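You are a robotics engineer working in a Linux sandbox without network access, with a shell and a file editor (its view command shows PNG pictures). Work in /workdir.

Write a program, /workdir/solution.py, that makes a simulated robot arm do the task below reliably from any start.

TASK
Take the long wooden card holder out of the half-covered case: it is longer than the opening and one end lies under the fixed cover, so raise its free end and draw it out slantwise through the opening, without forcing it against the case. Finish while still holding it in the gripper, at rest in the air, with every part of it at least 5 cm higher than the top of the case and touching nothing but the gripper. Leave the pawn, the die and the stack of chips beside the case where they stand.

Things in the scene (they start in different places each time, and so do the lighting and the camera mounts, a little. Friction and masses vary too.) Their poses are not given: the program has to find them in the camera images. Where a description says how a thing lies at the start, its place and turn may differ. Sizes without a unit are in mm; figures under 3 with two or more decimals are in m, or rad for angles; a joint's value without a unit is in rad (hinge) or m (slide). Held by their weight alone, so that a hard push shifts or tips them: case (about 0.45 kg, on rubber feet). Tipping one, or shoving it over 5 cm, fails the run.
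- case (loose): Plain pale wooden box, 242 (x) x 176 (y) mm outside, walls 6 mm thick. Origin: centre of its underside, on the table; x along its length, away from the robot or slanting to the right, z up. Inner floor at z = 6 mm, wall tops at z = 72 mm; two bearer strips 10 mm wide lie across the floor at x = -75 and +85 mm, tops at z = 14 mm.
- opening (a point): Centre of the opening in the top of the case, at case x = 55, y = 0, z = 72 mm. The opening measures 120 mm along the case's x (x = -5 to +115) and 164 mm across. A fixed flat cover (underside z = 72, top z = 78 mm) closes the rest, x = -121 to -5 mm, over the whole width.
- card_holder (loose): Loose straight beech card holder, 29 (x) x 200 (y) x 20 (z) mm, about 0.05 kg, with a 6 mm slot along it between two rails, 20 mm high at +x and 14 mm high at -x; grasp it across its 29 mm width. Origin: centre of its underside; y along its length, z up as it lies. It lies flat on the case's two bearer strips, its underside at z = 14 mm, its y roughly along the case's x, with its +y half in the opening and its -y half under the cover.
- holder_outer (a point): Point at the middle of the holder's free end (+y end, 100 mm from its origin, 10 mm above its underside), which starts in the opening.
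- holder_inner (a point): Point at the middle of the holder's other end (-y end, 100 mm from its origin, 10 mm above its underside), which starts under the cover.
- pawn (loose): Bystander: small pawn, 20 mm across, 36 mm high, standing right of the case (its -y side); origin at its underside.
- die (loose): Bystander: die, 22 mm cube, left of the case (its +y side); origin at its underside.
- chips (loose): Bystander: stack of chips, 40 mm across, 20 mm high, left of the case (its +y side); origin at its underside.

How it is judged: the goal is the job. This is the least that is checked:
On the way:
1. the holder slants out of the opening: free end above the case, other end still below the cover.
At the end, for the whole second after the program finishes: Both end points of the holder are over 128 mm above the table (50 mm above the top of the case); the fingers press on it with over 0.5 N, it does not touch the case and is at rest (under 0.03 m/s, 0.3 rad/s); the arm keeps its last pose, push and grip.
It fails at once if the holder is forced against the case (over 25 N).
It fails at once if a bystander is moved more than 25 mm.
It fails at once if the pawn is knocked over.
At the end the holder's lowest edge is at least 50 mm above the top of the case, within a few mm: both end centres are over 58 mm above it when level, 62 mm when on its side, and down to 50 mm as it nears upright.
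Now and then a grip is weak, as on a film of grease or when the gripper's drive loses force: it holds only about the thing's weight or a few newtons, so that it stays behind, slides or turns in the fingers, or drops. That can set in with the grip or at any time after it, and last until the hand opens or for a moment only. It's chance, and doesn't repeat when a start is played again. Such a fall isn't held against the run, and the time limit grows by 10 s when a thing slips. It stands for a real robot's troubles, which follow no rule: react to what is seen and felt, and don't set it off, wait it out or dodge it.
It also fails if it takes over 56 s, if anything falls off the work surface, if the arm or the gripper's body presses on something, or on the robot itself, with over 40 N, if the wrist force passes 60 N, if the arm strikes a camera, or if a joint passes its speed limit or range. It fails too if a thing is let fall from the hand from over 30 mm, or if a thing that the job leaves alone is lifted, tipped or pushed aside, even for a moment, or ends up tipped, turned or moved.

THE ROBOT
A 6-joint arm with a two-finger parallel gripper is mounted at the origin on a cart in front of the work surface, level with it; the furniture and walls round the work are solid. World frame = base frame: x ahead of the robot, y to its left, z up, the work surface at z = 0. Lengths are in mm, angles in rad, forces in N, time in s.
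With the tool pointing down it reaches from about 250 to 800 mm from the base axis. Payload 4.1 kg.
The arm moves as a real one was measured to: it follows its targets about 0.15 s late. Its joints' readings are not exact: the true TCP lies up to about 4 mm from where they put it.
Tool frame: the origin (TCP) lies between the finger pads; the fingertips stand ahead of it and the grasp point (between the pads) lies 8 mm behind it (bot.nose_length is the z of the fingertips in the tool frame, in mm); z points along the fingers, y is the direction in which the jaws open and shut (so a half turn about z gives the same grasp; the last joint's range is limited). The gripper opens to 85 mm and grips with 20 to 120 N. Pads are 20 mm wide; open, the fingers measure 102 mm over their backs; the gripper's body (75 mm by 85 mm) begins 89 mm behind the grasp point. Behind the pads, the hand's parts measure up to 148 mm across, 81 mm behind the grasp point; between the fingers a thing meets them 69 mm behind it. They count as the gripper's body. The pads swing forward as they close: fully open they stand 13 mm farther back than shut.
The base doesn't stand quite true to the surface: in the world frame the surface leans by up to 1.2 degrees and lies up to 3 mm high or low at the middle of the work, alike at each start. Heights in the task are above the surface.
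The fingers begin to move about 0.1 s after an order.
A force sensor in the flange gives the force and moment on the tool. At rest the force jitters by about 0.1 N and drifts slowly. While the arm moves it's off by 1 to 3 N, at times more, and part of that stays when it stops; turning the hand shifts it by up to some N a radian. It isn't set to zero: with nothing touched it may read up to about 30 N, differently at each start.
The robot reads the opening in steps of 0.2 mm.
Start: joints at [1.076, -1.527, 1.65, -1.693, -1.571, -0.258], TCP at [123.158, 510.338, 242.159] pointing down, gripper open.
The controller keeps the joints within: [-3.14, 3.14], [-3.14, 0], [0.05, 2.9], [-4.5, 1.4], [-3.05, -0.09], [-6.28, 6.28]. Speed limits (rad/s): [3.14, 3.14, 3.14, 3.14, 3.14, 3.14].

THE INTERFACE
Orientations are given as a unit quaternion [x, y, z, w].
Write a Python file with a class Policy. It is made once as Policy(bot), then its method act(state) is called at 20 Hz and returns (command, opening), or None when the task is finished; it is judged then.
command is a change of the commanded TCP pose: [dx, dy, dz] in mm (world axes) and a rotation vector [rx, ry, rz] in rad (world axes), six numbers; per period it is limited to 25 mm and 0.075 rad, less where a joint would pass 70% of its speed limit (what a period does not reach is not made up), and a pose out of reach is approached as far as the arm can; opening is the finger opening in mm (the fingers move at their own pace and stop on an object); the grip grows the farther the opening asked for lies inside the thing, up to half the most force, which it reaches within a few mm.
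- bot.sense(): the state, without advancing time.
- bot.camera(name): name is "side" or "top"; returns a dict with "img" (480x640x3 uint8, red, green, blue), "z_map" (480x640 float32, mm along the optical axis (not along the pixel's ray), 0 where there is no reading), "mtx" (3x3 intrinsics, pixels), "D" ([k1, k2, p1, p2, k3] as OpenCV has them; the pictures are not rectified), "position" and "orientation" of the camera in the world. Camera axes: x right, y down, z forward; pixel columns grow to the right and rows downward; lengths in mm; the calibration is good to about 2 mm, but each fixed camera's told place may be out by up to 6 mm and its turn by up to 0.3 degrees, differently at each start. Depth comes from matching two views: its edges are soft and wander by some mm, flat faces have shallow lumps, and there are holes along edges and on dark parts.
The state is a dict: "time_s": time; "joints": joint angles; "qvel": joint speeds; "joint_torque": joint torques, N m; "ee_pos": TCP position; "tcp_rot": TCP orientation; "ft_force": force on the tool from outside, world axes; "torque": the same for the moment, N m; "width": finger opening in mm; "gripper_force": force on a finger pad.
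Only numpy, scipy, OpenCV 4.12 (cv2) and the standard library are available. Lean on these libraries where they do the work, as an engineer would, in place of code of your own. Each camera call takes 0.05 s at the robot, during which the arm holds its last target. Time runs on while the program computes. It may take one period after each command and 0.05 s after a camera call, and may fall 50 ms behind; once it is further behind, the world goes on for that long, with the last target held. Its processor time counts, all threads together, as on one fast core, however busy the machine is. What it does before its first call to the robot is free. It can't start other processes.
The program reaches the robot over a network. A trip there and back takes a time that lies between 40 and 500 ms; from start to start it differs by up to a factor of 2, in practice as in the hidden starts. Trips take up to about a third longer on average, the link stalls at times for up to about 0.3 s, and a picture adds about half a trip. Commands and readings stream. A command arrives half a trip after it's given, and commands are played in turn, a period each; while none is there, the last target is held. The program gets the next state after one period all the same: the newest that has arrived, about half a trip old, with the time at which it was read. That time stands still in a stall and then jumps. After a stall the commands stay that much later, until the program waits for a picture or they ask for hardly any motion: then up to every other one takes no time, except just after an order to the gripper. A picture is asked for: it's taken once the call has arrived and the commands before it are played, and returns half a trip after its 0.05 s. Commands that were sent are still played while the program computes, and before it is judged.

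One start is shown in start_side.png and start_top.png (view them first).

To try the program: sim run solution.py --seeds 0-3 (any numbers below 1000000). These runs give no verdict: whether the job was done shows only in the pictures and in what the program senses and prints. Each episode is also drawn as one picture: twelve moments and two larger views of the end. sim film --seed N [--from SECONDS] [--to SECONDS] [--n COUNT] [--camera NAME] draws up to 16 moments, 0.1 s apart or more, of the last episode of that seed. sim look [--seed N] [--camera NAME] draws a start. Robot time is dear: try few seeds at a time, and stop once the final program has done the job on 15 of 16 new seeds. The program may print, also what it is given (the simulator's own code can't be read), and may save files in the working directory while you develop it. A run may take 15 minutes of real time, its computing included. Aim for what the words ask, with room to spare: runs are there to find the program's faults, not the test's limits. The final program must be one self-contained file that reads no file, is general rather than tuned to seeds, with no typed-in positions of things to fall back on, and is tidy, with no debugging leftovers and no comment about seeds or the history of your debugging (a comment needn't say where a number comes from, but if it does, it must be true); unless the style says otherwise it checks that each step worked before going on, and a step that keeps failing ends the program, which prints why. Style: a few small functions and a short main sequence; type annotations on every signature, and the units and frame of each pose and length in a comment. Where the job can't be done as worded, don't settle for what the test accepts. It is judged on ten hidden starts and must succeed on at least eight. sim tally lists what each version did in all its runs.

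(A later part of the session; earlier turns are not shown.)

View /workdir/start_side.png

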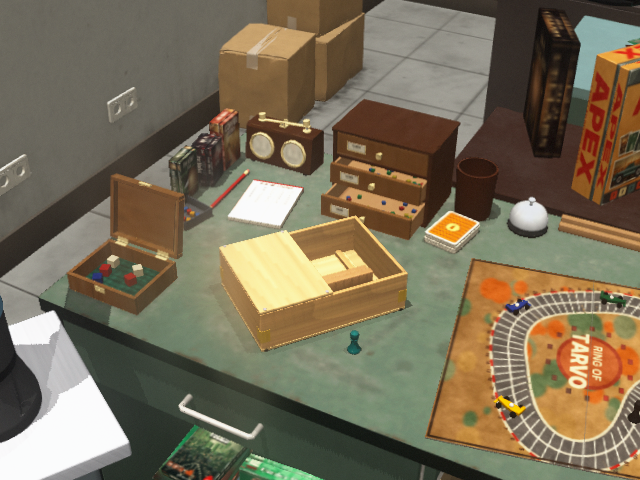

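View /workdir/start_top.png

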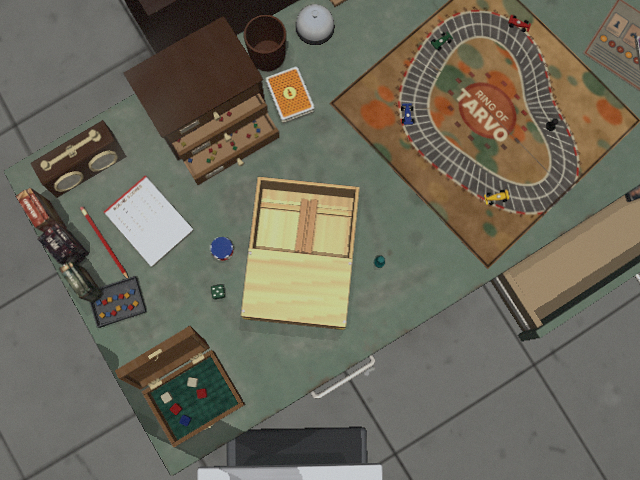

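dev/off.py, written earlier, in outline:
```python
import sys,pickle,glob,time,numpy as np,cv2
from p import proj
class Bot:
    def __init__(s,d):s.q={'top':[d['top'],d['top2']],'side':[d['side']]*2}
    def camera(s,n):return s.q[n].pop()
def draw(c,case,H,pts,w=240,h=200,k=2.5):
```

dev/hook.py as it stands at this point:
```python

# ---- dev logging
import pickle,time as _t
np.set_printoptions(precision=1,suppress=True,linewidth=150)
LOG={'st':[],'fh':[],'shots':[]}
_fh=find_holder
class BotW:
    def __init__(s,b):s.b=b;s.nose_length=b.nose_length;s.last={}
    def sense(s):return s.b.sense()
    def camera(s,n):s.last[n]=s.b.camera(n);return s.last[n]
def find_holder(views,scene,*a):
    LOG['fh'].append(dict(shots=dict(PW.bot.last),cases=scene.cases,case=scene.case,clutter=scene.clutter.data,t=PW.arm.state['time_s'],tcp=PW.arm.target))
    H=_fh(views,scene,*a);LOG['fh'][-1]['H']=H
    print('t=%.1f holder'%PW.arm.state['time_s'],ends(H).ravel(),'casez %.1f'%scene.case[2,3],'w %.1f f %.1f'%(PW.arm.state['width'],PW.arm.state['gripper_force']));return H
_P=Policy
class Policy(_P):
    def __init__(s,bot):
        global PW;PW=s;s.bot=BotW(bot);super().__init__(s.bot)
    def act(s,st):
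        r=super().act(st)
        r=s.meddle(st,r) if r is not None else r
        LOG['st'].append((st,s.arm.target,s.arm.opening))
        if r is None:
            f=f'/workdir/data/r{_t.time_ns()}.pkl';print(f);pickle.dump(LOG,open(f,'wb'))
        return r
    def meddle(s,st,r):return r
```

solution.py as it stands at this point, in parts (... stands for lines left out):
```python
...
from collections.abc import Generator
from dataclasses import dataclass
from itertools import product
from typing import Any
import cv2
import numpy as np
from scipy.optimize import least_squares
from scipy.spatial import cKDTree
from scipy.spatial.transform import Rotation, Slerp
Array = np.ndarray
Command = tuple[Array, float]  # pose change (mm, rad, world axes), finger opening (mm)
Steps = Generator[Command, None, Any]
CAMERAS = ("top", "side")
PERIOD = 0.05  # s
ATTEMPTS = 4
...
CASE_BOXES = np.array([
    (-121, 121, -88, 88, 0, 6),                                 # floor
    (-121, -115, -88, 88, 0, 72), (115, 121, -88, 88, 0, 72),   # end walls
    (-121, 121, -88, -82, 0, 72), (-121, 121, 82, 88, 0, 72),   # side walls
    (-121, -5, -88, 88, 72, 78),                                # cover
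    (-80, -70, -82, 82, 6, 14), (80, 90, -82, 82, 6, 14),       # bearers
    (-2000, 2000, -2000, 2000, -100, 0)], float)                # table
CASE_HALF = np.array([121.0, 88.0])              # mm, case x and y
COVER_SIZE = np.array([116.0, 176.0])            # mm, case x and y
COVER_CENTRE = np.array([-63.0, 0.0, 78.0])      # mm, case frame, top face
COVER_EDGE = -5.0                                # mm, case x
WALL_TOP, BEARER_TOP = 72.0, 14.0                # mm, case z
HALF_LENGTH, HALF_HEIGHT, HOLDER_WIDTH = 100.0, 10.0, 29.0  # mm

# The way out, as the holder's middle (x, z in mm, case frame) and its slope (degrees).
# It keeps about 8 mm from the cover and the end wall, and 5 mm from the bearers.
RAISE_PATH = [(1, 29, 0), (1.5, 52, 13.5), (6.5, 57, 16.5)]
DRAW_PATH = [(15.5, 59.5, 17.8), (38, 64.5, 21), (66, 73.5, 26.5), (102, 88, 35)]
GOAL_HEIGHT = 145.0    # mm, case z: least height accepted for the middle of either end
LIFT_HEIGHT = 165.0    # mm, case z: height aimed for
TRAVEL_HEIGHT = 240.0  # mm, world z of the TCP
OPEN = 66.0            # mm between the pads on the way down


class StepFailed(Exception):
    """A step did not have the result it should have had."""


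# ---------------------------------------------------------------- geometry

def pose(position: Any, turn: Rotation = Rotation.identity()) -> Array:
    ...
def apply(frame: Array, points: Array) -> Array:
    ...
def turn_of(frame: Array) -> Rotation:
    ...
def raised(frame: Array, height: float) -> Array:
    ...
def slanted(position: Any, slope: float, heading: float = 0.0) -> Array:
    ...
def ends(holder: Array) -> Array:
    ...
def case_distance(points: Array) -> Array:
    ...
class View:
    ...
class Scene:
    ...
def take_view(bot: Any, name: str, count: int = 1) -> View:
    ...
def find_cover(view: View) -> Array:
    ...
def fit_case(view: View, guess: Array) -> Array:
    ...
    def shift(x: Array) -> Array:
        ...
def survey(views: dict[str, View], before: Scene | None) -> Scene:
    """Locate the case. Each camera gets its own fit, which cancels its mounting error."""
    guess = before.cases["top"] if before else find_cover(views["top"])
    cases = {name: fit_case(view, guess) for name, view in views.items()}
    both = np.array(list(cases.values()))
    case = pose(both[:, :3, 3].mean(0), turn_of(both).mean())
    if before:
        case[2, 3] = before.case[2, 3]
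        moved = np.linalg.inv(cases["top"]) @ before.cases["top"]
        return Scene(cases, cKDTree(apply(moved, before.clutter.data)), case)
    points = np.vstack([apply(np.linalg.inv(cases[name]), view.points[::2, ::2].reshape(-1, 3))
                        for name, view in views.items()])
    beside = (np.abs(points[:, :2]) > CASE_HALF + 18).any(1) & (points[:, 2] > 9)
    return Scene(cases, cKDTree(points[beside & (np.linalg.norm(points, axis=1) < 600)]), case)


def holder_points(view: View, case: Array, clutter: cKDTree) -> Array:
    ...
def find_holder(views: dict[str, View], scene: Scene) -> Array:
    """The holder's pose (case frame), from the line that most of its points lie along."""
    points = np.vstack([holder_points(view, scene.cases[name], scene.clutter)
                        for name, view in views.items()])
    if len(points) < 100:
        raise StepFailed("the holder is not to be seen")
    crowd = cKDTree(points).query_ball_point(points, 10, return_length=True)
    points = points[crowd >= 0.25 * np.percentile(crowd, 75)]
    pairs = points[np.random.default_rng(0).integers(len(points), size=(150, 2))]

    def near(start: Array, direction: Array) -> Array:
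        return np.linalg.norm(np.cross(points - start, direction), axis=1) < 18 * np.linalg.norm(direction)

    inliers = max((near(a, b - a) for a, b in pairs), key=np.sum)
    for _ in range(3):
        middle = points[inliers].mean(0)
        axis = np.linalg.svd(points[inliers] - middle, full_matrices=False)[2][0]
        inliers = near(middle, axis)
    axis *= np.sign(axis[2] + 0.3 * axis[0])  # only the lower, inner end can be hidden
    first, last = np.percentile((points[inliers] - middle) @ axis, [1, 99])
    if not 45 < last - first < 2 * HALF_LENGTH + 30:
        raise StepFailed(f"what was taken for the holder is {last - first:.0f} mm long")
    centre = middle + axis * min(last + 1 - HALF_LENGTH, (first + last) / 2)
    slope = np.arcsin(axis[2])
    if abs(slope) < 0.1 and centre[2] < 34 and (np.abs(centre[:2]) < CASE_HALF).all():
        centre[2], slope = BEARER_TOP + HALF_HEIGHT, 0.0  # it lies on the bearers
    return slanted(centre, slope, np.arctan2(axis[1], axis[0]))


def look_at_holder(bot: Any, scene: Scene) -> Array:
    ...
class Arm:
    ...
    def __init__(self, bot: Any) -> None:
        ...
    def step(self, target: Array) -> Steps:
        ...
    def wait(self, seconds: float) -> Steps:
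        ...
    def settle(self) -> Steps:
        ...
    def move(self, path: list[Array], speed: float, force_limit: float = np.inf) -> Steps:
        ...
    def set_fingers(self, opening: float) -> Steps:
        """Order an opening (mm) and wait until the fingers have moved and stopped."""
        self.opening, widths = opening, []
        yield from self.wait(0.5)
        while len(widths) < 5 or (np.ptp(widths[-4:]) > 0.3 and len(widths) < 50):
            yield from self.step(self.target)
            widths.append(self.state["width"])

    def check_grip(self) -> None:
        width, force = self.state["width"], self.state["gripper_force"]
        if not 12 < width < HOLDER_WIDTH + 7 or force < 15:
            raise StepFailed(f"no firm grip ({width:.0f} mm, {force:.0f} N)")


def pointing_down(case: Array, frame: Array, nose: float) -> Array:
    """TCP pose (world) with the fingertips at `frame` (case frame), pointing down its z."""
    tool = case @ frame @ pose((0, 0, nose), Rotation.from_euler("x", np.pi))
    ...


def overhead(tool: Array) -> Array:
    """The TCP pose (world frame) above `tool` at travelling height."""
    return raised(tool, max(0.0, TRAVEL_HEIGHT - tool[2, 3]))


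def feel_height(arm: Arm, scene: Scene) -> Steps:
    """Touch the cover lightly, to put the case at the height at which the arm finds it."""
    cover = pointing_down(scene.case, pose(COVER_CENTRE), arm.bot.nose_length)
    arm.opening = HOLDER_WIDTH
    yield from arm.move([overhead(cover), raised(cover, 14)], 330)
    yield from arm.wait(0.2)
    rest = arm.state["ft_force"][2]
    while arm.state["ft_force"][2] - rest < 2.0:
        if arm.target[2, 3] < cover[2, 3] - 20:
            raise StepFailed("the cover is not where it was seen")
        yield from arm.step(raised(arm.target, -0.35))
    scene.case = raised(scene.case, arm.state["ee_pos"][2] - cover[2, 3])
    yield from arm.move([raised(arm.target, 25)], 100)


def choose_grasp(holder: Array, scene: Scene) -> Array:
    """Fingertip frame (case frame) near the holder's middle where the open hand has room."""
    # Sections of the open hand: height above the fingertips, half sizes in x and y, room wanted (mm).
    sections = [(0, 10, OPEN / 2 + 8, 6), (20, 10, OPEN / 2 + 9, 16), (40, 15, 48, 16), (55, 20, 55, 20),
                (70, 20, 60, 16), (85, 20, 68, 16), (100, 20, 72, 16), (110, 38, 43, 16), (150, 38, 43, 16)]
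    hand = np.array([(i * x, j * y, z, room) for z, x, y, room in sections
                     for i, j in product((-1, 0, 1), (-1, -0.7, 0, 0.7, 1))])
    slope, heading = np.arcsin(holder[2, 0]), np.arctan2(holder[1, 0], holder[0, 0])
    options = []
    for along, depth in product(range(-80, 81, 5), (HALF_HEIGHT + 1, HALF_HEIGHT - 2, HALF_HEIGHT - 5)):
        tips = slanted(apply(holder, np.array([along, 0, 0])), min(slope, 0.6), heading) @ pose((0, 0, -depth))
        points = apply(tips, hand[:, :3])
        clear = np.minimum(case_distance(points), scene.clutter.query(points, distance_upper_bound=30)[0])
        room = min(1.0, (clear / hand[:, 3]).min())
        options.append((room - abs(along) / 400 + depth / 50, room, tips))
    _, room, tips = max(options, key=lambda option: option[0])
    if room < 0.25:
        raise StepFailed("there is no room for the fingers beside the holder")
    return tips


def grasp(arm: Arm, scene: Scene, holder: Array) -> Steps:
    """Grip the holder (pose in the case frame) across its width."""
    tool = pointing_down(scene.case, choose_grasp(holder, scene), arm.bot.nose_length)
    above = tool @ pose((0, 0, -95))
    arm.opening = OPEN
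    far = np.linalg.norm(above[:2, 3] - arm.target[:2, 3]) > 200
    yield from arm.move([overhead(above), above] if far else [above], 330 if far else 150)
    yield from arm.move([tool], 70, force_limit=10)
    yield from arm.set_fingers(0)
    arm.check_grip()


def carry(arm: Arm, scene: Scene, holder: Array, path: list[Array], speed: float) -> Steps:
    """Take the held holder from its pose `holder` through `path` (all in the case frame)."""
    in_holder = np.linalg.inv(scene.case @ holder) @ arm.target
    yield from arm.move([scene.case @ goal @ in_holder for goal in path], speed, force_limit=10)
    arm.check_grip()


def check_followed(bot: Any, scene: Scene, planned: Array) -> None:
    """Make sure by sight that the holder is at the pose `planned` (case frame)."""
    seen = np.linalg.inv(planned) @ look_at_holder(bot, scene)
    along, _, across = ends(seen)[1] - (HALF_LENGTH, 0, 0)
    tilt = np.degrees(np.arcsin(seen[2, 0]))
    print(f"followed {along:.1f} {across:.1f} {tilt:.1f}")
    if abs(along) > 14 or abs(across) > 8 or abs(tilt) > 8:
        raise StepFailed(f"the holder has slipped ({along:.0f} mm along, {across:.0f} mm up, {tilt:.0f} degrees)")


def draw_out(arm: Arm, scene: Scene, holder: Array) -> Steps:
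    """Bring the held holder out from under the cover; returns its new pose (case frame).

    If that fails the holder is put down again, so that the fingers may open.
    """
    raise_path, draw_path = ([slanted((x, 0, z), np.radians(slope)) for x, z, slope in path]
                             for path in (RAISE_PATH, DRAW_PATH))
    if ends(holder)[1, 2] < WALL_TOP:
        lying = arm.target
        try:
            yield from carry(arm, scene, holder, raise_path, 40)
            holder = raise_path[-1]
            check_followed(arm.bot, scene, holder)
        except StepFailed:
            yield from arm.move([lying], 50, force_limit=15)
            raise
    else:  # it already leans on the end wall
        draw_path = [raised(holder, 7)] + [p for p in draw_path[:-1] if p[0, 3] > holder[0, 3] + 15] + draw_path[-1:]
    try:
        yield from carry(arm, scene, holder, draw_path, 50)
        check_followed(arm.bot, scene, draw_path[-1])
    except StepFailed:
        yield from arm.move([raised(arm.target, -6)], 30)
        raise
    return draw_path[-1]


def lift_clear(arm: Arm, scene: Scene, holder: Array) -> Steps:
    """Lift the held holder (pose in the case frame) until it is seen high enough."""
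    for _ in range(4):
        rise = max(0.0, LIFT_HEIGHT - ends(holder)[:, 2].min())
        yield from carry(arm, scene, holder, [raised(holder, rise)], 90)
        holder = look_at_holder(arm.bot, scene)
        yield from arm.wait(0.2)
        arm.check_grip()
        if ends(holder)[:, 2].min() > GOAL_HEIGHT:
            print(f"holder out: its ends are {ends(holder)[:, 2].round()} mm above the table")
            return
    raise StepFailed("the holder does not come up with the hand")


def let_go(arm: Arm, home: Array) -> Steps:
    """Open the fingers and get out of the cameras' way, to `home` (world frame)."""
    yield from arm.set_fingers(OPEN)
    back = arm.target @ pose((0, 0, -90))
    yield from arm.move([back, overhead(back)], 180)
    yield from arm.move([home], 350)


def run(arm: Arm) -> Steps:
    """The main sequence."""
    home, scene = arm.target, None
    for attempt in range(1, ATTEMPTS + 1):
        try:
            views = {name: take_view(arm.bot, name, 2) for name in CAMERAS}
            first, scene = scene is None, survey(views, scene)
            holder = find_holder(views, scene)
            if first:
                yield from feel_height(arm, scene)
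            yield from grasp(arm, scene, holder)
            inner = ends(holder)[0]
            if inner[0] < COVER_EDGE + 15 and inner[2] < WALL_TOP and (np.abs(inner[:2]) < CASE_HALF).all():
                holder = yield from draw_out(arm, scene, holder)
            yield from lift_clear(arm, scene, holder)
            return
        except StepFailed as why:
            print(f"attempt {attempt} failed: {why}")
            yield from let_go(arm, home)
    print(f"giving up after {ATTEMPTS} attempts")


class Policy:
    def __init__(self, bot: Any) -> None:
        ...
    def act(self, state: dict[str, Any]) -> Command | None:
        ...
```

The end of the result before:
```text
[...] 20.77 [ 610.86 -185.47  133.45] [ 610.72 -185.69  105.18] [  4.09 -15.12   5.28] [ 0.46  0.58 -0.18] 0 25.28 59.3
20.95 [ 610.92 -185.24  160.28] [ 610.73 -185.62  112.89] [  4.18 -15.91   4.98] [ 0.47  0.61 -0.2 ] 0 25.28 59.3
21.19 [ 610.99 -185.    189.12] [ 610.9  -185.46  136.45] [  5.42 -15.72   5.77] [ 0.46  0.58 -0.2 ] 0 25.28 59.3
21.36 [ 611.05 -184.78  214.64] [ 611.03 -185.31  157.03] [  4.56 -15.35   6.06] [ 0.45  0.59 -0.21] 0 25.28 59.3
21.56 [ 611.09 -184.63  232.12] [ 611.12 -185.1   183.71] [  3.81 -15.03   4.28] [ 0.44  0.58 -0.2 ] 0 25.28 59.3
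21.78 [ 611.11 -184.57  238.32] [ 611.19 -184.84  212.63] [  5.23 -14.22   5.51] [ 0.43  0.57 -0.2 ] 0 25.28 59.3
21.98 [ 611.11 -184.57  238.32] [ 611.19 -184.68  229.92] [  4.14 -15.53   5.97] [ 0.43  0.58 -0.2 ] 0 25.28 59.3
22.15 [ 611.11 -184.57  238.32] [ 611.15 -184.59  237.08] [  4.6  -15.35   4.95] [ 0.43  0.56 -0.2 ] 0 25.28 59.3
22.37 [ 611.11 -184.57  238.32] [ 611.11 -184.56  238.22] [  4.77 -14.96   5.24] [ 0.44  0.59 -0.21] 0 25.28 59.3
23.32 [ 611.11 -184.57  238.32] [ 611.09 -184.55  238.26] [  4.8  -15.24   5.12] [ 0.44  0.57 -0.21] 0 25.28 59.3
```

```bash
cd /workdir; cat > dev/rv.py <<'E'
import sys,pickle,numpy as np,cv2
sys.path[:0]=['.','dev'];import solution as S
from off import draw
from scipy.spatial import cKDTree
class Bot:
    def __init__(s,d):s.d=d
    def camera(s,n):return s.d[n]
rows=[]
for f in sys.argv[1:]:
    f,_,idx=f.partition(':')
    L=pickle.load(open(f,'rb'))['fh']
    for e in ([L[int(i)] for i in idx.split(',')] if idx else L[1:]):
        sc=S.Scene(e['cases'],cKDTree(e['clutter']),e['case']);V={n:S.take_view(Bot(e['shots']),n) for n in S.CAMERAS}
        try:H=S.find_holder(V,sc);print(S.ends(H).ravel())
        except S.StepFailed as x:H=None;print(x)
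        pts={n:S.holder_points(V[n],sc.cases[n],sc.clutter) for n in V}
        pl=np.full((400,480,3),255,np.uint8);g=lambda p:(int((p[0]+130)*1.3),int(390-p[2]*1.3))
        for b in S.CASE_BOXES[[0,1,2,5,6,7]]:cv2.rectangle(pl,g(b[0::2]),g(b[1::2]),(0,0,0))
        for n,c in(('top',(0,160,0)),('side',(0,0,255))):
            for p in pts[n]:cv2.circle(pl,g(p),0,c)
        if H is not None:cv2.line(pl,*map(g,S.ends(H)),(255,0,0))
        rows.append(np.hstack([draw(e['shots'][n],sc.cases[n],H,pts[n],k=2) for n in V]+[pl]))
cv2.imwrite('pics/a.png',np.vstack(rows))
E
python3 dev/rv.py data/r1799219305161835413.pkl:1,2 data/r1799219304407796740.pkl
python3 - <<'E'
import pickle,glob,numpy as np
from scipy.spatial.transform import Rotation as R
np.set_printoptions(precision=1,suppress=True)
for f in glob.glob('/workdir/data/r*.pkl'):
    for st,_,_ in pickle.load(open(f,'rb'))['st'][::35]:print(round(st['time_s'],1),st['ft_force'],R.from_quat(st['tcp_rot']).inv().apply(st['ft_force']),st['joints'])
E
```

View /workdir/pics/a.png

```text
[-93.1  -3.3  32.9 101.2  -3.4  80. ]
[ 15.8  -0.2  28.4 181.6  -1.3 140.2]
[-82.7 -22.6  38.2 110.3   8.2  80.6]
[ 17.8 -12.5  24.9 180.9   6.9 139. ]
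[ 18.  -13.  160.4 181.3   4.6 274.6]
0.0 [ 2.2  4.  -6.7] [4.4 1.2 6.7] [ 1.1 -1.5  1.6 -1.7 -1.6 -0.3]
3.4 [ 6.5  0.2 -5.7] [5.3 3.9 5.8] [ 0.6 -1.8  1.9 -1.7 -1.6 -0. ]
5.2 [  7.7 -14.9  -7.8] [15.9  5.3  7.9] [-0.4 -1.6  1.9 -1.9 -1.6  0.4]
7.0 [  7.5 -12.3  -6.3] [13.9  3.5  6.4] [-0.4 -1.5  2.  -2.1 -1.6  0.4]
8.7 [  7.8 -12.6  -6.3] [14.4  3.5  6.3] [-0.4 -1.5  2.1 -2.1 -1.6  0.4]
10.5 [  7.  -11.1  -7.6] [12.7  3.1  7.7] [-0.4 -1.5  2.  -2.1 -1.6  0.4]
12.2 [  8.2 -12.7  -6.3] [14.5  4.   6.4] [-0.4 -1.3  1.9 -2.1 -1.6  0.3]
14.0 [  8.4 -12.1  -0.2] [14.3  3.6  0.3] [-0.4 -1.2  1.9 -2.3 -1.6  0.3]
15.7 [  7.9 -12.1  -4.7] [12.5  3.1  8.1] [-0.4 -1.4  2.1 -2.5 -1.7  0.4]
18.2 [  6.6 -13.2  -4. ] [11.4  4.8  9. ] [-0.4 -1.3  2.1 -2.7 -1.7  0.3]
20.7 [  7.  -10.9  -1.4] [9.5 2.9 8.4] [-0.4 -1.3  2.1 -2.9 -1.8  0.3]
23.2 [  6.9 -11.3  -1.5] [9.6 3.3 8.7] [-0.4 -1.5  1.9 -2.6 -1.8  0.3]
0.0 [ 0.5 -4.  -1.7] [-3.8  1.4  1.7] [ 1.1 -1.5  1.6 -1.7 -1.6 -0.3]
3.4 [-2.8 -5.4 -1.3] [-5.4  2.9  1.3] [ 0.3 -1.9  2.  -1.6 -1.6 -0.3]
5.2 [-8.5 -3.  -1.2] [-7.8  4.4  1.2] [-0.3 -1.5  2.  -2.1 -1.6 -0.2]
6.9 [-8.3 -2.1 -1.3] [-7.8  3.5  1.4] [-0.3 -1.5  2.1 -2.1 -1.6 -0.2]
8.7 [-9.  -2.6 -1.9] [-8.5  4.1  1.9] [-0.3 -1.5  2.  -2.1 -1.6 -0.2]
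10.4 [-8.5 -2.8 -1.1] [-7.8  4.4  1.1] [-0.3 -1.3  1.8 -2.  -1.6 -0.1]
12.1 [-8.8 -2.9 -1.7] [-8.1  4.5  1.7] [-0.3 -1.2  1.9 -2.2 -1.6 -0.1]
13.9 [-9.1 -3.6 -3.8] [-8.8  5.1  2.6] [-0.3 -1.3  2.  -2.4 -1.6 -0.1]
16.4 [-10.4  -2.3  -3.9] [-10.6   4.    0.7] [-0.3 -1.3  2.1 -2.6 -1.5 -0.2]
18.2 [-10.5  -2.6  -5.3] [-11.1   4.4  -1.3] [-0.3 -1.3  2.1 -3.  -1.5 -0.1]
20.7 [-11.   -2.9  -5.8] [-11.9   4.7  -1.2] [-0.3 -1.5  1.9 -2.6 -1.5 -0.1]
```

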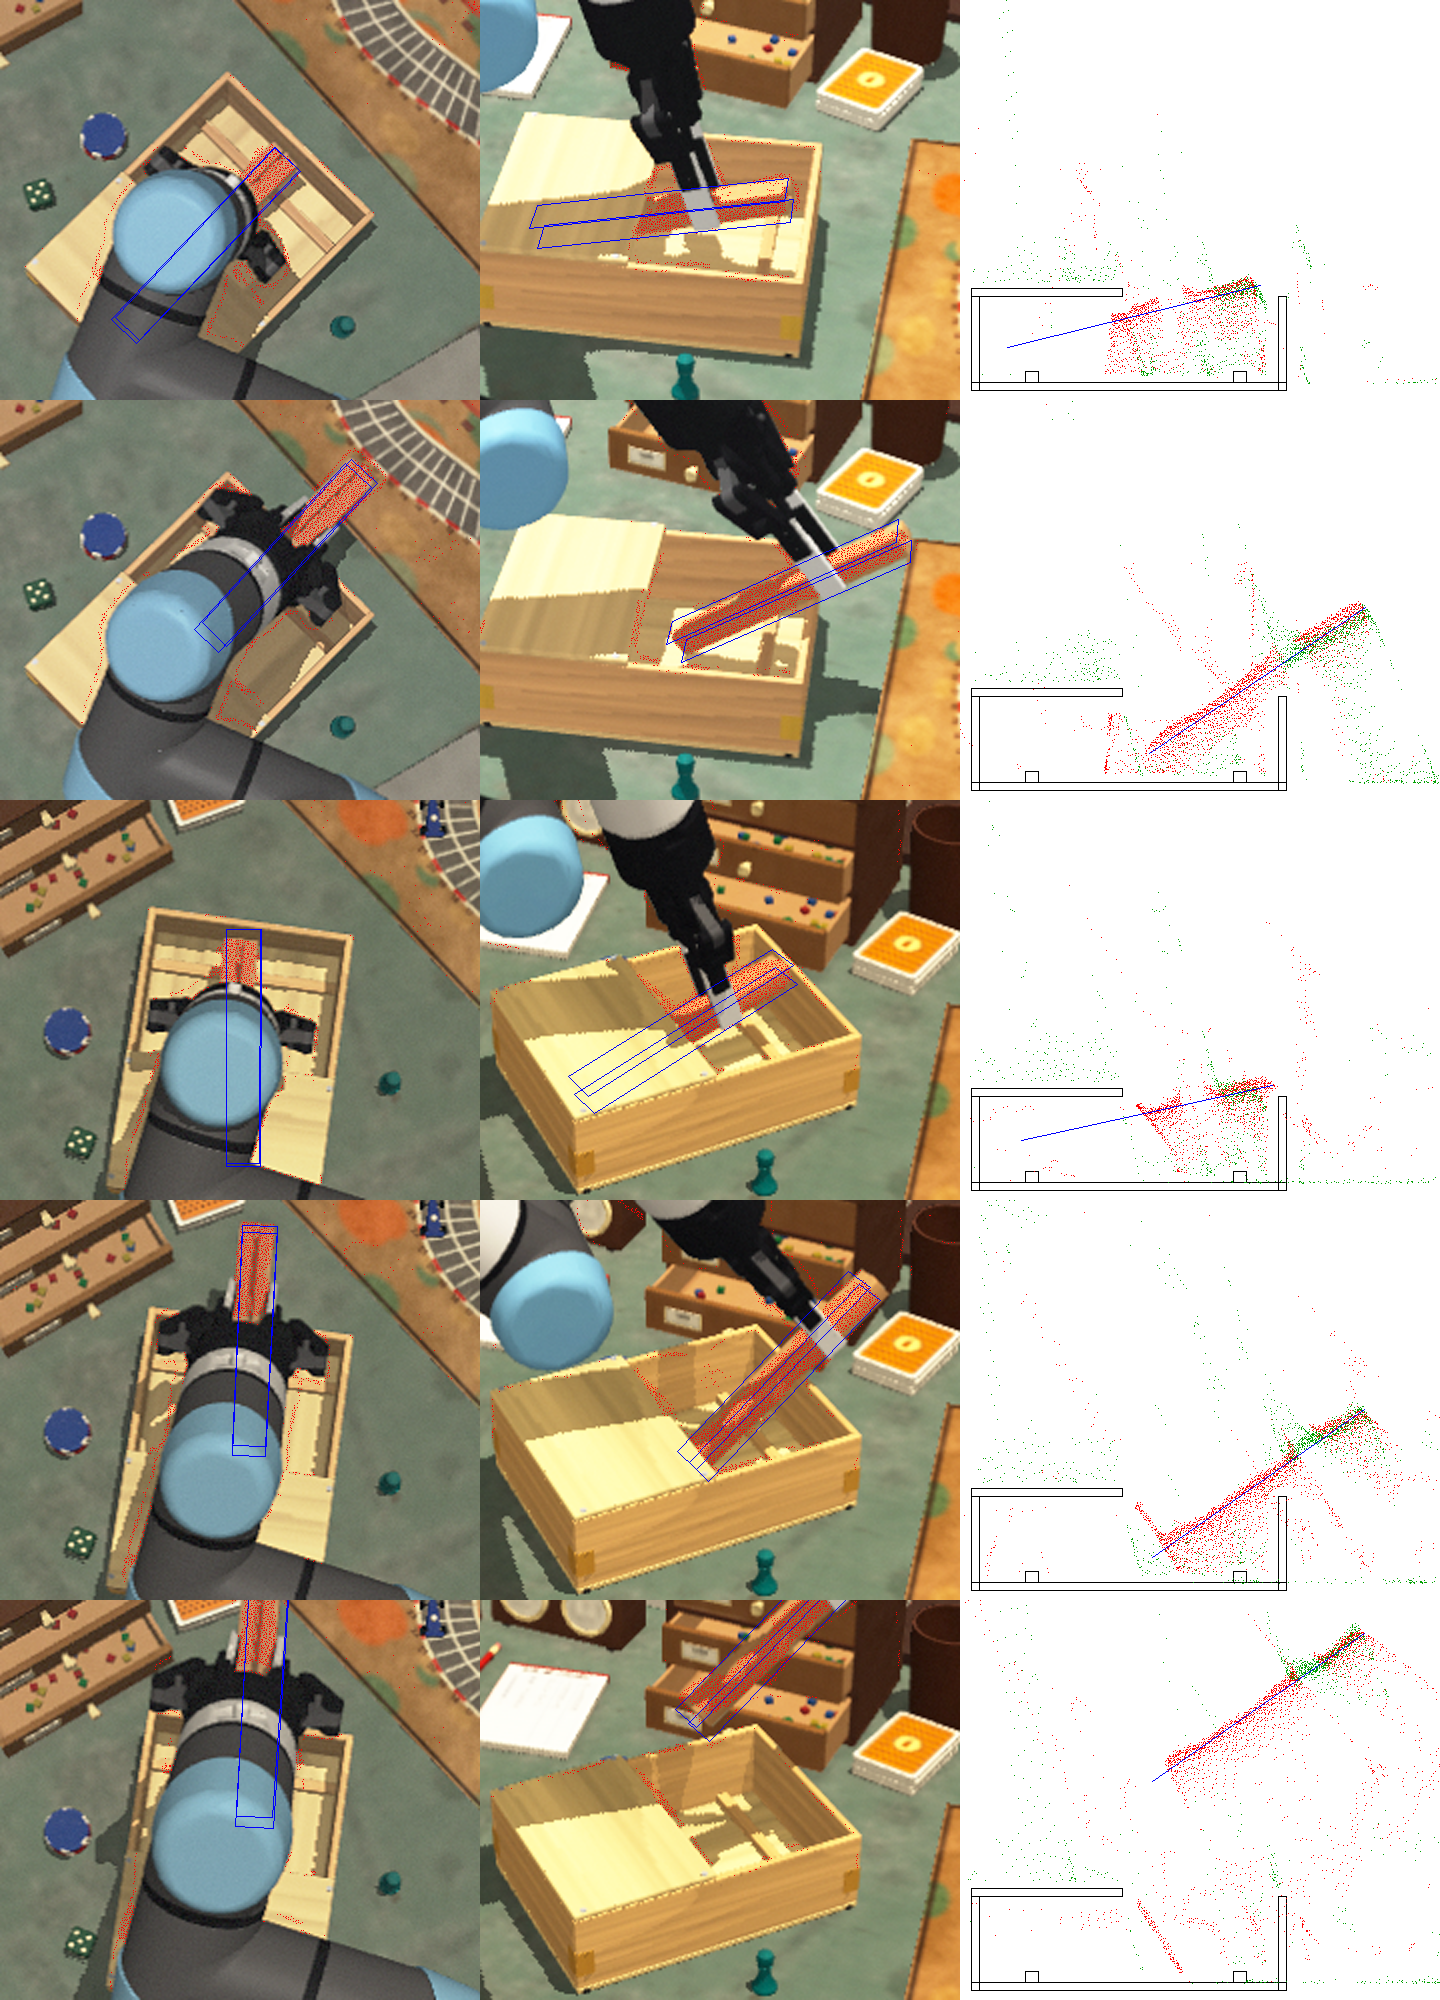

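```bash
cd /workdir; python3 - <<'E'
import re
s=open('solution.py').read()
def cut(a,b,new=''):
    global s
    i=s.index(a);j=s.index(b,i);s=s[:i]+new+s[j:]
def rep(a,b):
    global s
    assert a in s,a
    s=s.replace(a,b)
cut("def feel_height","def choose_grasp")
rep("""    case = pose(both[:, :3, 3].mean(0), turn_of(both).mean())
    if before:
        case[2, 3] = before.case[2, 3]
""","""    # The table's nominal height (z = 0) is known better than the cameras can measure it.
    case = pose((*both[:, :2, 3].mean(0), 0), turn_of(both).mean())
    if before:
""")
rep("""            first, scene = scene is None, survey(views, scene)
""","""            scene = survey(views, scene)
""")
rep("""            if first:
                yield from feel_height(arm, scene)
""","")
rep("""    centre = middle + axis * min(last + 1 - HALF_LENGTH, (first + last) / 2)
""","""    whole = last - first > 1.75 * HALF_LENGTH
    centre = middle + axis * ((first + last) / 2 if whole else last + 1 - HALF_LENGTH)
""")
rep("(102, 88, 35)","(102, 90, 35)")
rep("(HALF_HEIGHT + 1, HALF_HEIGHT - 2, HALF_HEIGHT - 5)","(HALF_HEIGHT + 3, HALF_HEIGHT, HALF_HEIGHT - 3, HALF_HEIGHT - 6)")
rep("(0, 10, OPEN / 2 + 8, 6)","(0, 10, OPEN / 2 + 8, 4)")
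rep("""    far = np.linalg.norm(above[:2, 3] - arm.target[:2, 3]) > 200
    yield from arm.move([overhead(above), above] if far else [above], 330 if far else 150)
    yield from arm.move([tool], 70, force_limit=10)
    yield from arm.set_fingers(0)
    arm.check_grip()
""","""    yield from arm.move([overhead(above), above], 300)
    yield from arm.move([tool], 65, force_limit=10)
    yield from arm.set_fingers(0)
    arm.check_grip(FIRM_GRIP)
""")
rep("    arm.opening = OPEN\n    yield from arm.move([overhead","    yield from arm.move([overhead")
rep("""    def check_grip(self) -> None:
        width, force = self.state["width"], self.state["gripper_force"]
        if not 12 < width < HOLDER_WIDTH + 7 or force < 15:
""","""    def check_grip(self, least_force: float) -> None:
        \"\"\"Make sure that the pads are the holder's width apart and press with `least_force` (N).\"\"\"
        width, force = self.state["width"], self.state["gripper_force"]
        if not 12 < width < HOLDER_WIDTH + 7 or force < least_force:
""")
rep("OPEN = 66.0            # mm between the pads on the way down\n","OPEN = 66.0            # mm between the pads on the way down\nFIRM_GRIP = 15.0       # N on a pad\n")
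cut("def carry(","def let_go",'''def carry(arm: Arm, scene: Scene, holder: Array, path: list[Array], speed: float) -> Steps:
    """Take the held holder from its pose `holder` through `path` (all in the case frame)."""
    in_holder = np.linalg.inv(scene.case @ holder) @ arm.target
    yield from arm.move([scene.case @ goal @ in_holder for goal in path], speed, force_limit=14)


def has_slipped(seen: Array, planned: Array, degrees: float) -> bool:
    """Whether the holder has slid, or turned by over `degrees`, from its planned pose (case frame)."""
    offset = np.linalg.inv(planned) @ seen
    along, _, across = apply(offset, np.array([60, 0, 0])) - (60, 0, 0)  # mm, near the fingers
    tilt = np.degrees(np.arctan2(offset[2, 0], offset[0, 0]))
    print(f"   slip? {along:.1f} {across:.1f} {tilt:.1f}")
    return abs(along) > 16 or abs(across) > 9 or abs(tilt) > degrees


def guide(arm: Arm, scene: Scene, holder: Array, path: list[Array], degrees: float) -> Steps:
    """Carry the holder along `path` (case frame), and check by feel and sight that it came."""
    yield from carry(arm, scene, holder, path, 45)
    arm.check_grip(FIRM_GRIP)
    if has_slipped(look_at_holder(arm.bot, scene), path[-1], degrees):
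        raise StepFailed("the holder has slipped in the fingers")


def draw_out(arm: Arm, scene: Scene, holder: Array) -> Steps:
    """Bring the held holder out from under the cover; returns its new pose (case frame).

    Where this fails the holder is just above its support, so that the fingers may open.
    """
    raise_path, draw_path = ([slanted((x, 0, z), np.radians(slope)) for x, z, slope in path]
                             for path in (RAISE_PATH, DRAW_PATH))
    if ends(holder)[1, 2] < WALL_TOP:
        nearly_down = raised(arm.target, 13)  # leaves room for a holder that has slid down the pads
        try:
            yield from guide(arm, scene, holder, raise_path, 10)
        except StepFailed:
            yield from arm.move([nearly_down], 50)
            raise
        holder = raise_path[-1]
    else:  # it already leans on the end wall
        ahead = [goal for goal in draw_path[:-1] if goal[0, 3] > holder[0, 3] + 15]
        draw_path = [raised(holder, 7), *ahead, draw_path[-1]]
    yield from guide(arm, scene, holder, draw_path, 5)
    return draw_path[-1]


def lift_clear(arm: Arm, scene: Scene, holder: Array) -> Steps:
    """Lift the held holder (pose in the case frame) until it is seen high enough and still."""
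    for _ in range(5):
        planned = raised(holder, max(0.0, LIFT_HEIGHT - ends(holder)[:, 2].min()))
        yield from carry(arm, scene, holder, [planned], 90)
        arm.check_grip(0)
        holder = look_at_holder(arm.bot, scene)
        yield from arm.wait(0.15)
        arm.check_grip(0)
        if not has_slipped(holder, planned, 5) and ends(holder)[:, 2].min() > GOAL_HEIGHT:
            print(f"holder out: its ends are {ends(holder)[:, 2].round()} mm above the table")
            return
    raise StepFailed("the holder does not come up with the hand")


''')
open('solution.py','w').write(s)
E
cat solution.py dev/hook.py > dev/run.py; sim run dev/run.py --seeds 2-9
```

```text
seed 2: ran (19.25 s, 0.77 s of it while the program computed)
  peaks (forces smoothed over 0.04 s; joint_speed as a share of its limit): {'wrist_N': 8.74, 'joint_speed': 0.25}
  printed:
    t=0.0 holder [-101.9    6.3   24.    97.9   -1.4   24. ] casez 0.0 w 85.4 f 0.0
    t=10.8 holder [-89.   -0.   31.4 104.2   6.7  82.8] casez 0.0 w 24.8 f 60.2
       slip? 1.0 -1.9 -1.6
    t=14.4 holder [ 24.3   1.7  31.7 187.8   7.1 146.8] casez 0.0 w 24.8 f 60.2
       slip? 2.9 -2.8 0.1
    t=16.9 holder [ 24.4   2.6 168.2 190.1   6.8 280.1] casez 0.0 w 24.8 f 60.2
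       slip? 5.3 -2.6 -1.0
    holder out: its ends are [168. 280.] mm above the table
    /workdir/data/r1799219438265365065.pkl
seed 3: ran (18.6 s, 0.79 s of it while the program computed)
  peaks (forces smoothed over 0.04 s; joint_speed as a share of its limit): {'wrist_N': 8.46, 'joint_speed': 0.29}
  printed:
    t=0.0 holder [-108.1   -9.    24.    91.9   -7.5   24. ] casez 0.0 w 85.4 f 0.0
    t=10.0 holder [-86.8  -2.3  37.2 108.2  -4.5  81.2] casez 0.0 w 25.1 f 58.7
       slip? 4.5 -3.0 -3.8
    t=13.7 holder [ 24.2   1.4  32.2 189.2  -3.  145.2] casez 0.0 w 25.1 f 58.7
       slip? 3.1 -4.4 -0.6
    t=16.3 holder [ 24.7   3.6 168.3 192.5  -5.1 276.8] casez 0.0 w 25.1 f 58.7
       slip? 5.5 -5.9 -2.1
    holder out: its ends are [168. 277.] mm above the table
    /workdir/data/r1799219441251457477.pkl
seed 4: ran (18.48 s, 0.72 s of it while the program computed)
  peaks (forces smoothed over 0.04 s; joint_speed as a share of its limit): {'wrist_N': 9.01, 'joint_speed': 0.27}
  printed:
    t=0.0 holder [-97.5  13.3  24.  102.2   3.2  24. ] casez 0.0 w 85.4 f 0.0
    t=10.3 holder [-89.5 -15.8  42.1 106.   -0.3  81. ] casez 0.0 w 24.8 f 60.1
       slip? 2.5 -1.6 -5.2
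    t=13.9 holder [ 21.3  -4.4  29.9 184.4  -1.3 145.6] casez 0.0 w 24.8 f 60.1
       slip? -0.6 -1.9 0.4
    t=16.3 holder [ 24.4  -6.  165.6 187.1  -0.3 281.7] casez 0.0 w 24.8 f 60.1
       slip? 3.8 -0.6 0.5
    holder out: its ends are [166. 282.] mm above the table
    /workdir/data/r1799219442231577716.pkl
seed 5: ran (18.38 s, 0.63 s of it while the program computed)
  peaks (forces smoothed over 0.04 s; joint_speed as a share of its limit): {'wrist_N': 8.52, 'joint_speed': 0.24}
  printed:
    t=0.0 holder [-110.9    8.3   24.    89.1    6.9   24. ] casez 0.0 w 85.4 f 0.0
    t=10.4 holder [-83.7 -12.1  31.  108.1   3.   85.6] casez 0.0 w 24.8 f 60.1
       slip? 5.7 -1.0 -0.6
    t=13.8 holder [ 23.7  -4.8  34.9 188.7   1.1 147.8] casez 0.0 w 24.8 f 60.1
       slip? 4.2 -2.0 -0.6
    t=16.2 holder [ 26.3  -5.3 171.4 193.6   1.3 280.8] casez 0.0 w 24.8 f 60.1
       slip? 8.6 -3.4 -1.8
    holder out: its ends are [171. 281.] mm above the table
    /workdir/data/r1799219441312761806.pkl
seed 6: ran (19.48 s, 0.57 s of it while the program computed)
  peaks (forces smoothed over 0.04 s; joint_speed as a share of its limit): {'wrist_N': 9.34, 'joint_speed': 0.28}
  printed:
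    t=0.0 holder [-94.3   1.7  24.  105.7  -0.3  24. ] casez 0.0 w 85.4 f 0.0
    t=10.4 holder [-86.6 -10.5  30.4 105.9   3.4  82.5] casez 0.0 w 24.8 f 60.0
       slip? 2.7 -2.8 -1.3
    t=14.2 holder [ 24.6  -2.7  34.4 190.2   3.9 146.3] casez 0.0 w 24.8 f 60.0
       slip? 4.6 -3.8 -1.0
    t=17.0 holder [ 24.   -1.8 170.  191.    1.9 280. ] casez 0.0 w 24.8 f 60.0
       slip? 6.0 -2.7 -1.7
    holder out: its ends are [170. 280.] mm above the table
    /workdir/data/r1799219470633158167.pkl
seed 7: ran (18.33 s, 0.86 s of it while the program computed)
  peaks (forces smoothed over 0.04 s; joint_speed as a share of its limit): {'wrist_N': 8.8, 'joint_speed': 0.27}
  printed:
    t=0.0 holder [-99.4  14.3  24.  100.2   2.3  24. ] casez 0.0 w 85.4 f 0.0
    t=10.1 holder [-89.4 -11.4  42.2 106.2   4.7  80.7] casez 0.0 w 25.0 f 59.4
       slip? 2.7 -1.9 -5.4
    t=13.8 holder [ 19.6  -7.9  35.8 187.5   6.5 143.5] casez 0.0 w 25.0 f 59.4
       slip? 0.8 -3.6 -2.3
    t=16.2 holder [ 22.1  -8.7 168.5 187.9   7.9 279.2] casez 0.0 w 25.0 f 59.4
       slip? 3.1 -1.8 -1.3
    holder out: its ends are [169. 279.] mm above the table
    /workdir/data/r1799219475356647599.pkl
seed 8: stopped at 56.00 s: out of time (56.0 s, 1.34 s of it while the program computed)
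  peaks (forces smoothed over 0.04 s; joint_speed as a share of its limit): {'wrist_N': 9.11, 'joint_speed': 0.3}
  printed:
    t=0.0 holder [-98.7  -8.6  24.  101.3  -6.6  24. ] casez 0.0 w 85.4 f 0.0
    t=10.2 holder [ 84.1  -2.9  55.7  -2.4 -37.7 232.7] casez 0.0 w 25.0 f 59.1
       slip? -12.1 132.1 99.5
    attempt 1 failed: the holder has slipped in the fingers
    t=18.5 holder [-98.9 -11.   24.  101.1 -14.3  24. ] casez 0.0 w 65.9 f 0.0
    t=28.9 holder [ 73.3  -5.6  54.3  -5.8 -36.3 235.4] casez 0.0 w 25.1 f 58.7
       slip? -16.3 135.3 97.1
    attempt 2 failed: the holder has slipped in the fingers
    t=37.0 holder [-101.3   -6.5   24.    98.1  -21.8   24. ] casez 0.0 w 65.9 f 0.0
    t=47.9 holder [ 91.3  -4.6  60.8 -10.  -36.8 230.2] casez 0.0 w 25.0 f 59.0
       slip? -16.8 132.5 104.4
    attempt 3 failed: the holder has slipped in the fingers
seed 9: ran (19.56 s, 1.15 s of it while the program computed)
  peaks (forces smoothed over 0.04 s; joint_speed as a share of its limit): {'wrist_N': 9.22, 'joint_speed': 0.27}
  printed:
    t=0.0 holder [-93.8   5.1  24.  106.1  11.4  24. ] casez 0.0 w 85.4 f 0.0
    t=10.7 holder [-91.2 -10.7  45.6 104.9  11.2  77.9] casez 0.0 w 24.8 f 59.9
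       slip? 0.9 -2.9 -7.1
    t=14.5 holder [ 21.    1.   31.1 187.4   7.7 141.9] casez 0.0 w 24.8 f 59.9
       slip? -0.2 -5.5 -1.3
    t=17.1 holder [ 19.6  -1.8 165.7 187.3   8.  274.3] casez 0.0 w 24.8 f 59.9
       slip? -0.3 -5.0 -2.1
    holder out: its ends are [166. 274.] mm above the table
    /workdir/data/r1799219474533668570.pkl
seed 2 drawn, picture: /workdir/pics/film_16_2.png
seed 3 drawn, picture: /workdir/pics/film_16_3.png
seed 4 drawn, picture: /workdir/pics/film_16_4.png
seed 5 drawn, picture: /workdir/pics/film_16_5.png
seed 6 drawn, picture: /workdir/pics/film_16_6.png
seed 7 drawn, picture: /workdir/pics/film_16_7.png
seed 8 drawn, picture: /workdir/pics/film_16_8.png
seed 9 drawn, picture: /workdir/pics/film_16_9.png
8 run
```

```bash
cd /workdir; python3 - <<'E'
s=open('dev/hook.py').read()
s=s.replace("        if r is None:\n","        if st['time_s']>STOP:r=None\n        if r is None:\n").replace("_fh=find_holder","_fh=find_holder;STOP=55")
open('dev/hook.py','w').write(s)
E
(cat solution.py dev/hook.py; echo STOP=11.5) > dev/run.py; sim run dev/run.py --seeds 8; python3 dev/rv.py $(ls -t data/r*|head -1):0,1 data/r1799219474533668570.pkl:1 data/r1799219475356647599.pkl:1
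```

View /workdir/pics/a.png

```text
seed 8: ran (13.15 s, 0.38 s of it while the program computed)
  peaks (forces smoothed over 0.04 s; joint_speed as a share of its limit): {'wrist_N': 8.81, 'joint_speed': 0.27}
  printed:
    t=0.0 holder [-98.7  -8.6  24.  101.3  -6.6  24. ] casez 0.0 w 85.4 f 0.0
    t=10.2 holder [ 92.7  -2.2  58.8  -2.6 -36.8 231.2] casez 0.0 w 25.0 f 59.1
       slip? -10.7 131.1 102.4
    /workdir/data/r1799219569874919031.pkl
seed 8 drawn, picture: /workdir/pics/film_17_8.png
1 run
[-101.9   -4.8   24.    98.1   -8.4   24. ]
[ 92.7  -2.2  58.8  -2.6 -36.8 231.2]
[-91.2 -10.7  45.6 104.9  11.2  77.9]
[-89.4 -11.4  42.2 106.2   4.7  80.7]
```

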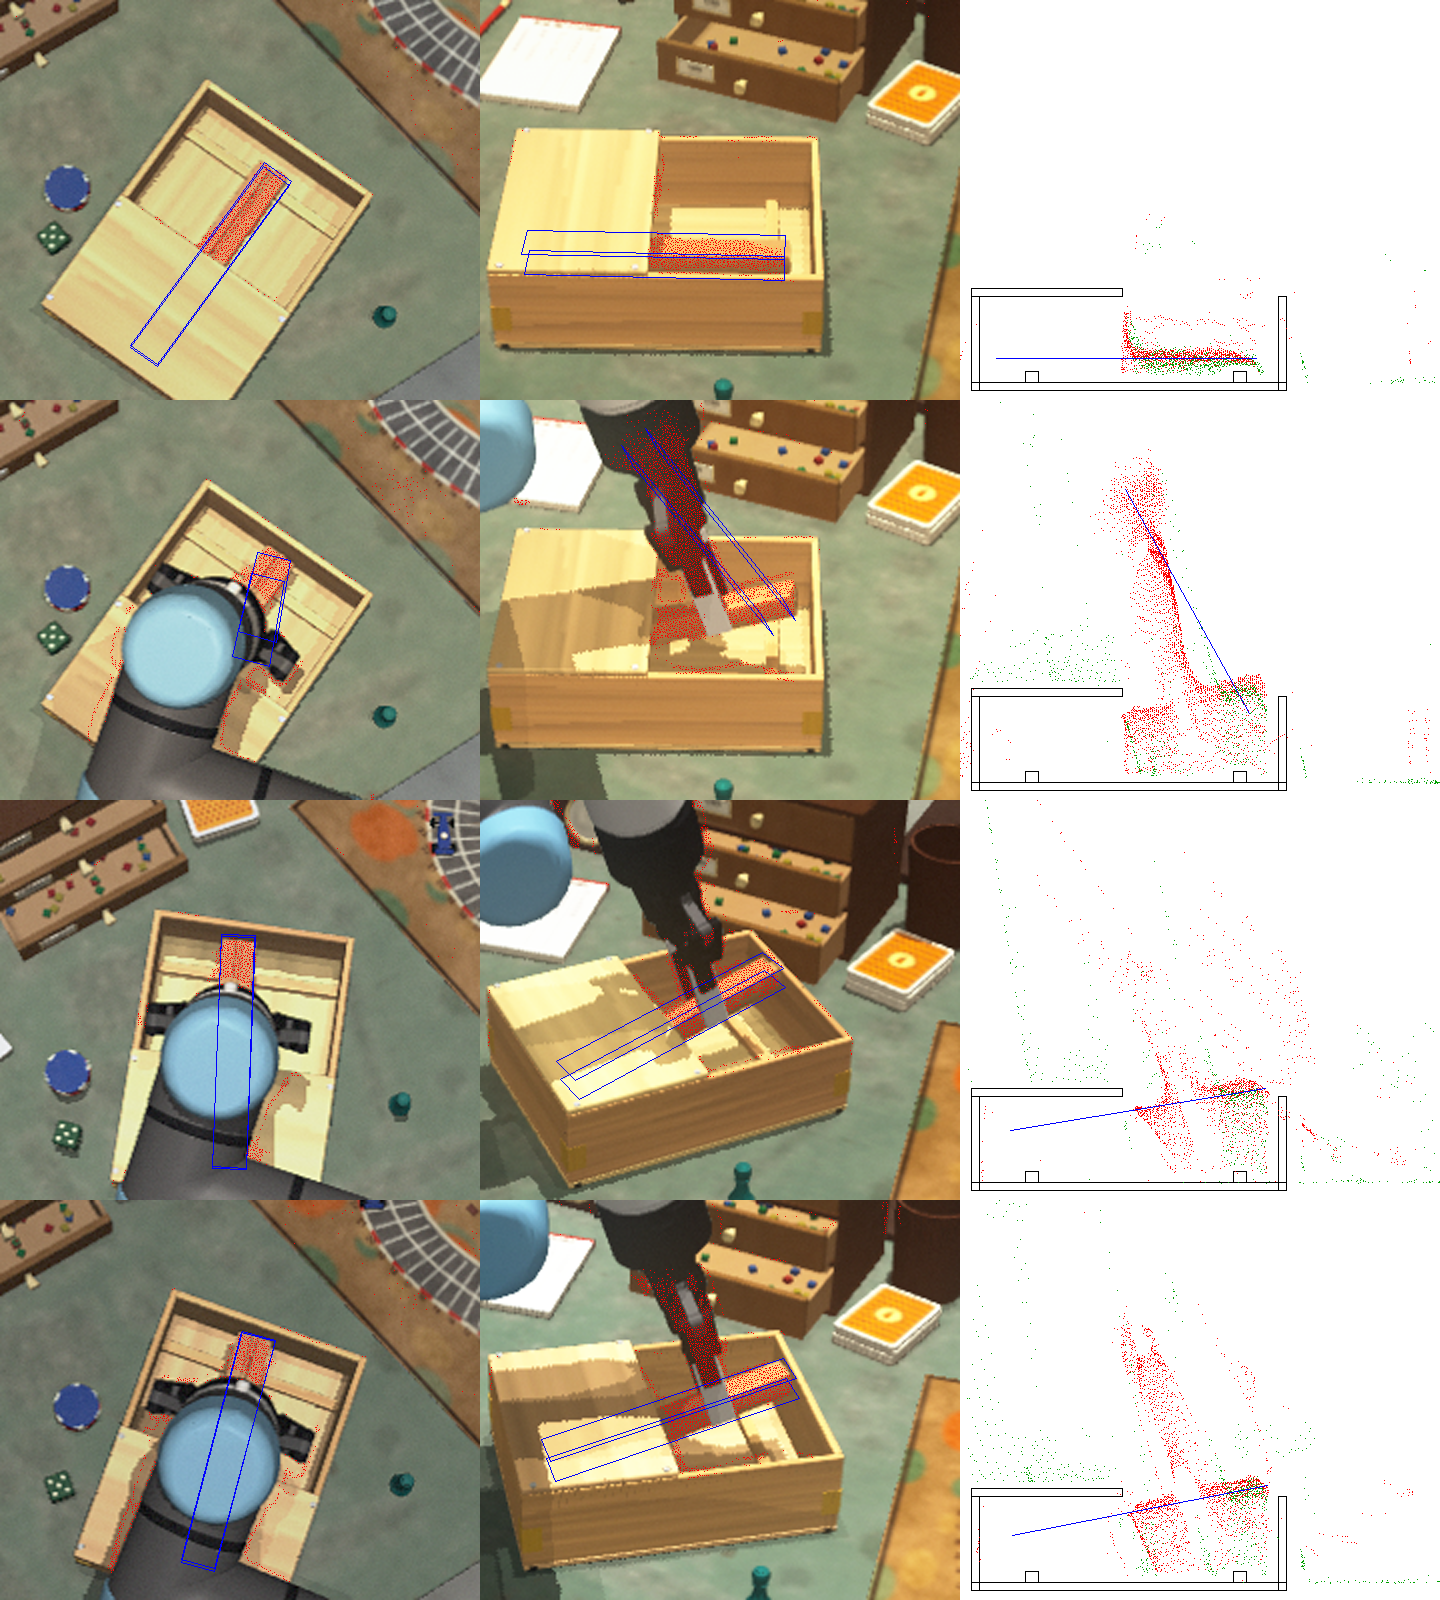

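```bash
cd /workdir; cat > dev/col.py <<'E'
import sys,pickle,glob,numpy as np,cv2
sys.path[:0]=['.','dev'];import solution as S
np.set_printoptions(precision=1,suppress=True,linewidth=170)
class Bot:
    def __init__(s,d):s.d=d
    def camera(s,n):return s.d[n]
for f in sorted(glob.glob('data/r*')):
  L=pickle.load(open(f,'rb'))['fh']
  for e in L[2:3] or L[1:2]:
    for n in S.CAMERAS:
        v=S.take_view(Bot(e['shots']),n);q=S.apply(np.linalg.inv(e['tcp']),S.apply(e['case']@np.linalg.inv(e['cases'][n]),v.points))
        hsv=cv2.cvtColor(e['shots'][n]['img'],cv2.COLOR_RGB2HSV)
        h=(abs(q[...,1])<16)&(abs(q[...,2]+3)<11)&(abs(q[...,0])>22)&(q[...,0]<45)&(q[...,0]>-100)
        g=(abs(q[...,0])<35)&(abs(q[...,1])<70)&(q[...,2]<-45)&(q[...,2]>-150)
        P=lambda m:np.percentile(hsv[m],[10,50,90],axis=0).T.astype(int).tolist() if m.sum() else None
        print(f[-8:-4],n,P(h),'grip',P(g),(g&v.beech).sum())
E
python3 dev/col.py
```

```text
6740 top [[14, 15, 15], [119, 123, 127], [121, 188, 196]] grip [[8, 51, 150], [10, 26, 73], [25, 34, 77]] 41
6740 side [[14, 15, 17], [145, 153, 157], [145, 157, 236]] grip [[6, 100, 150], [12, 27, 46], [15, 21, 88]] 1
5413 top [[14, 15, 15], [111, 114, 118], [176, 203, 209]] grip [[8, 90, 150], [6, 21, 62], [27, 36, 83]] 34
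5413 side [[14, 15, 18], [123, 139, 142], [150, 159, 238]] grip [[19, 120, 140], [8, 24, 44], [21, 25, 83]] 25
5065 top [[14, 15, 16], [110, 116, 122], [108, 217, 224]] grip [[10, 70, 154], [9, 28, 82], [21, 31, 86]] 11
5065 side [[15, 15, 20], [121, 141, 145], [156, 166, 248]] grip [[19, 120, 150], [9, 27, 51], [18, 21, 56]] 4
7477 top [[14, 14, 15], [109, 112, 115], [168, 192, 197]] grip [[11, 113, 160], [6, 23, 67], [26, 36, 78]] 25
7477 side [[14, 15, 20], [121, 141, 146], [128, 134, 248]] grip [[0, 90, 150], [7, 16, 41], [17, 21, 97]] 19
1806 top [[14, 15, 15], [118, 122, 126], [146, 217, 223]] grip [[8, 60, 150], [12, 26, 71], [23, 34, 84]] 10
1806 side [[13, 14, 15], [153, 159, 163], [92, 114, 213]] grip [[0, 90, 150], [15, 35, 78], [9, 15, 72]] 10
7716 top [[15, 15, 16], [113, 116, 119], [194, 221, 224]] grip [[10, 90, 150], [8, 25, 69], [24, 33, 85]] 9
7716 side [[15, 15, 18], [134, 148, 152], [147, 157, 239]] grip [[10, 14, 18], [30, 81, 108], [35, 41, 103]] 28
8167 top [[14, 14, 15], [106, 110, 114], [154, 182, 187]] grip [[6, 20, 55], [9, 26, 47], [45, 50, 79]] 40
8167 side [[14, 15, 16], [130, 141, 145], [146, 161, 232]] grip [[51, 120, 150], [8, 30, 60], [14, 20, 90]] 7
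8570 top [[14, 15, 15], [114, 117, 121], [170, 195, 204]] grip [[8, 90, 160], [7, 23, 71], [24, 34, 77]] 22
8570 side [[15, 16, 17], [137, 146, 150], [123, 178, 237]] grip [[8, 13, 17], [27, 77, 113], [31, 36, 87]] 18
7599 top [[14, 15, 15], [111, 115, 119], [139, 181, 186]] grip [[8, 85, 160], [7, 27, 83], [21, 33, 72]] 23
7599 side [[15, 15, 19], [127, 140, 144], [115, 122, 242]] grip [[11, 14, 17], [28, 85, 109], [39, 44, 85]] 49
9031 top [[14, 16, 17], [117, 123, 128], [197, 229, 232]] grip [[9, 19, 135], [16, 29, 99], [23, 63, 114]] 29
9031 side [[14, 15, 23], [125, 154, 159], [145, 177, 253]] grip [[14, 16, 18], [61, 97, 125], [54, 63, 109]] 1182
```

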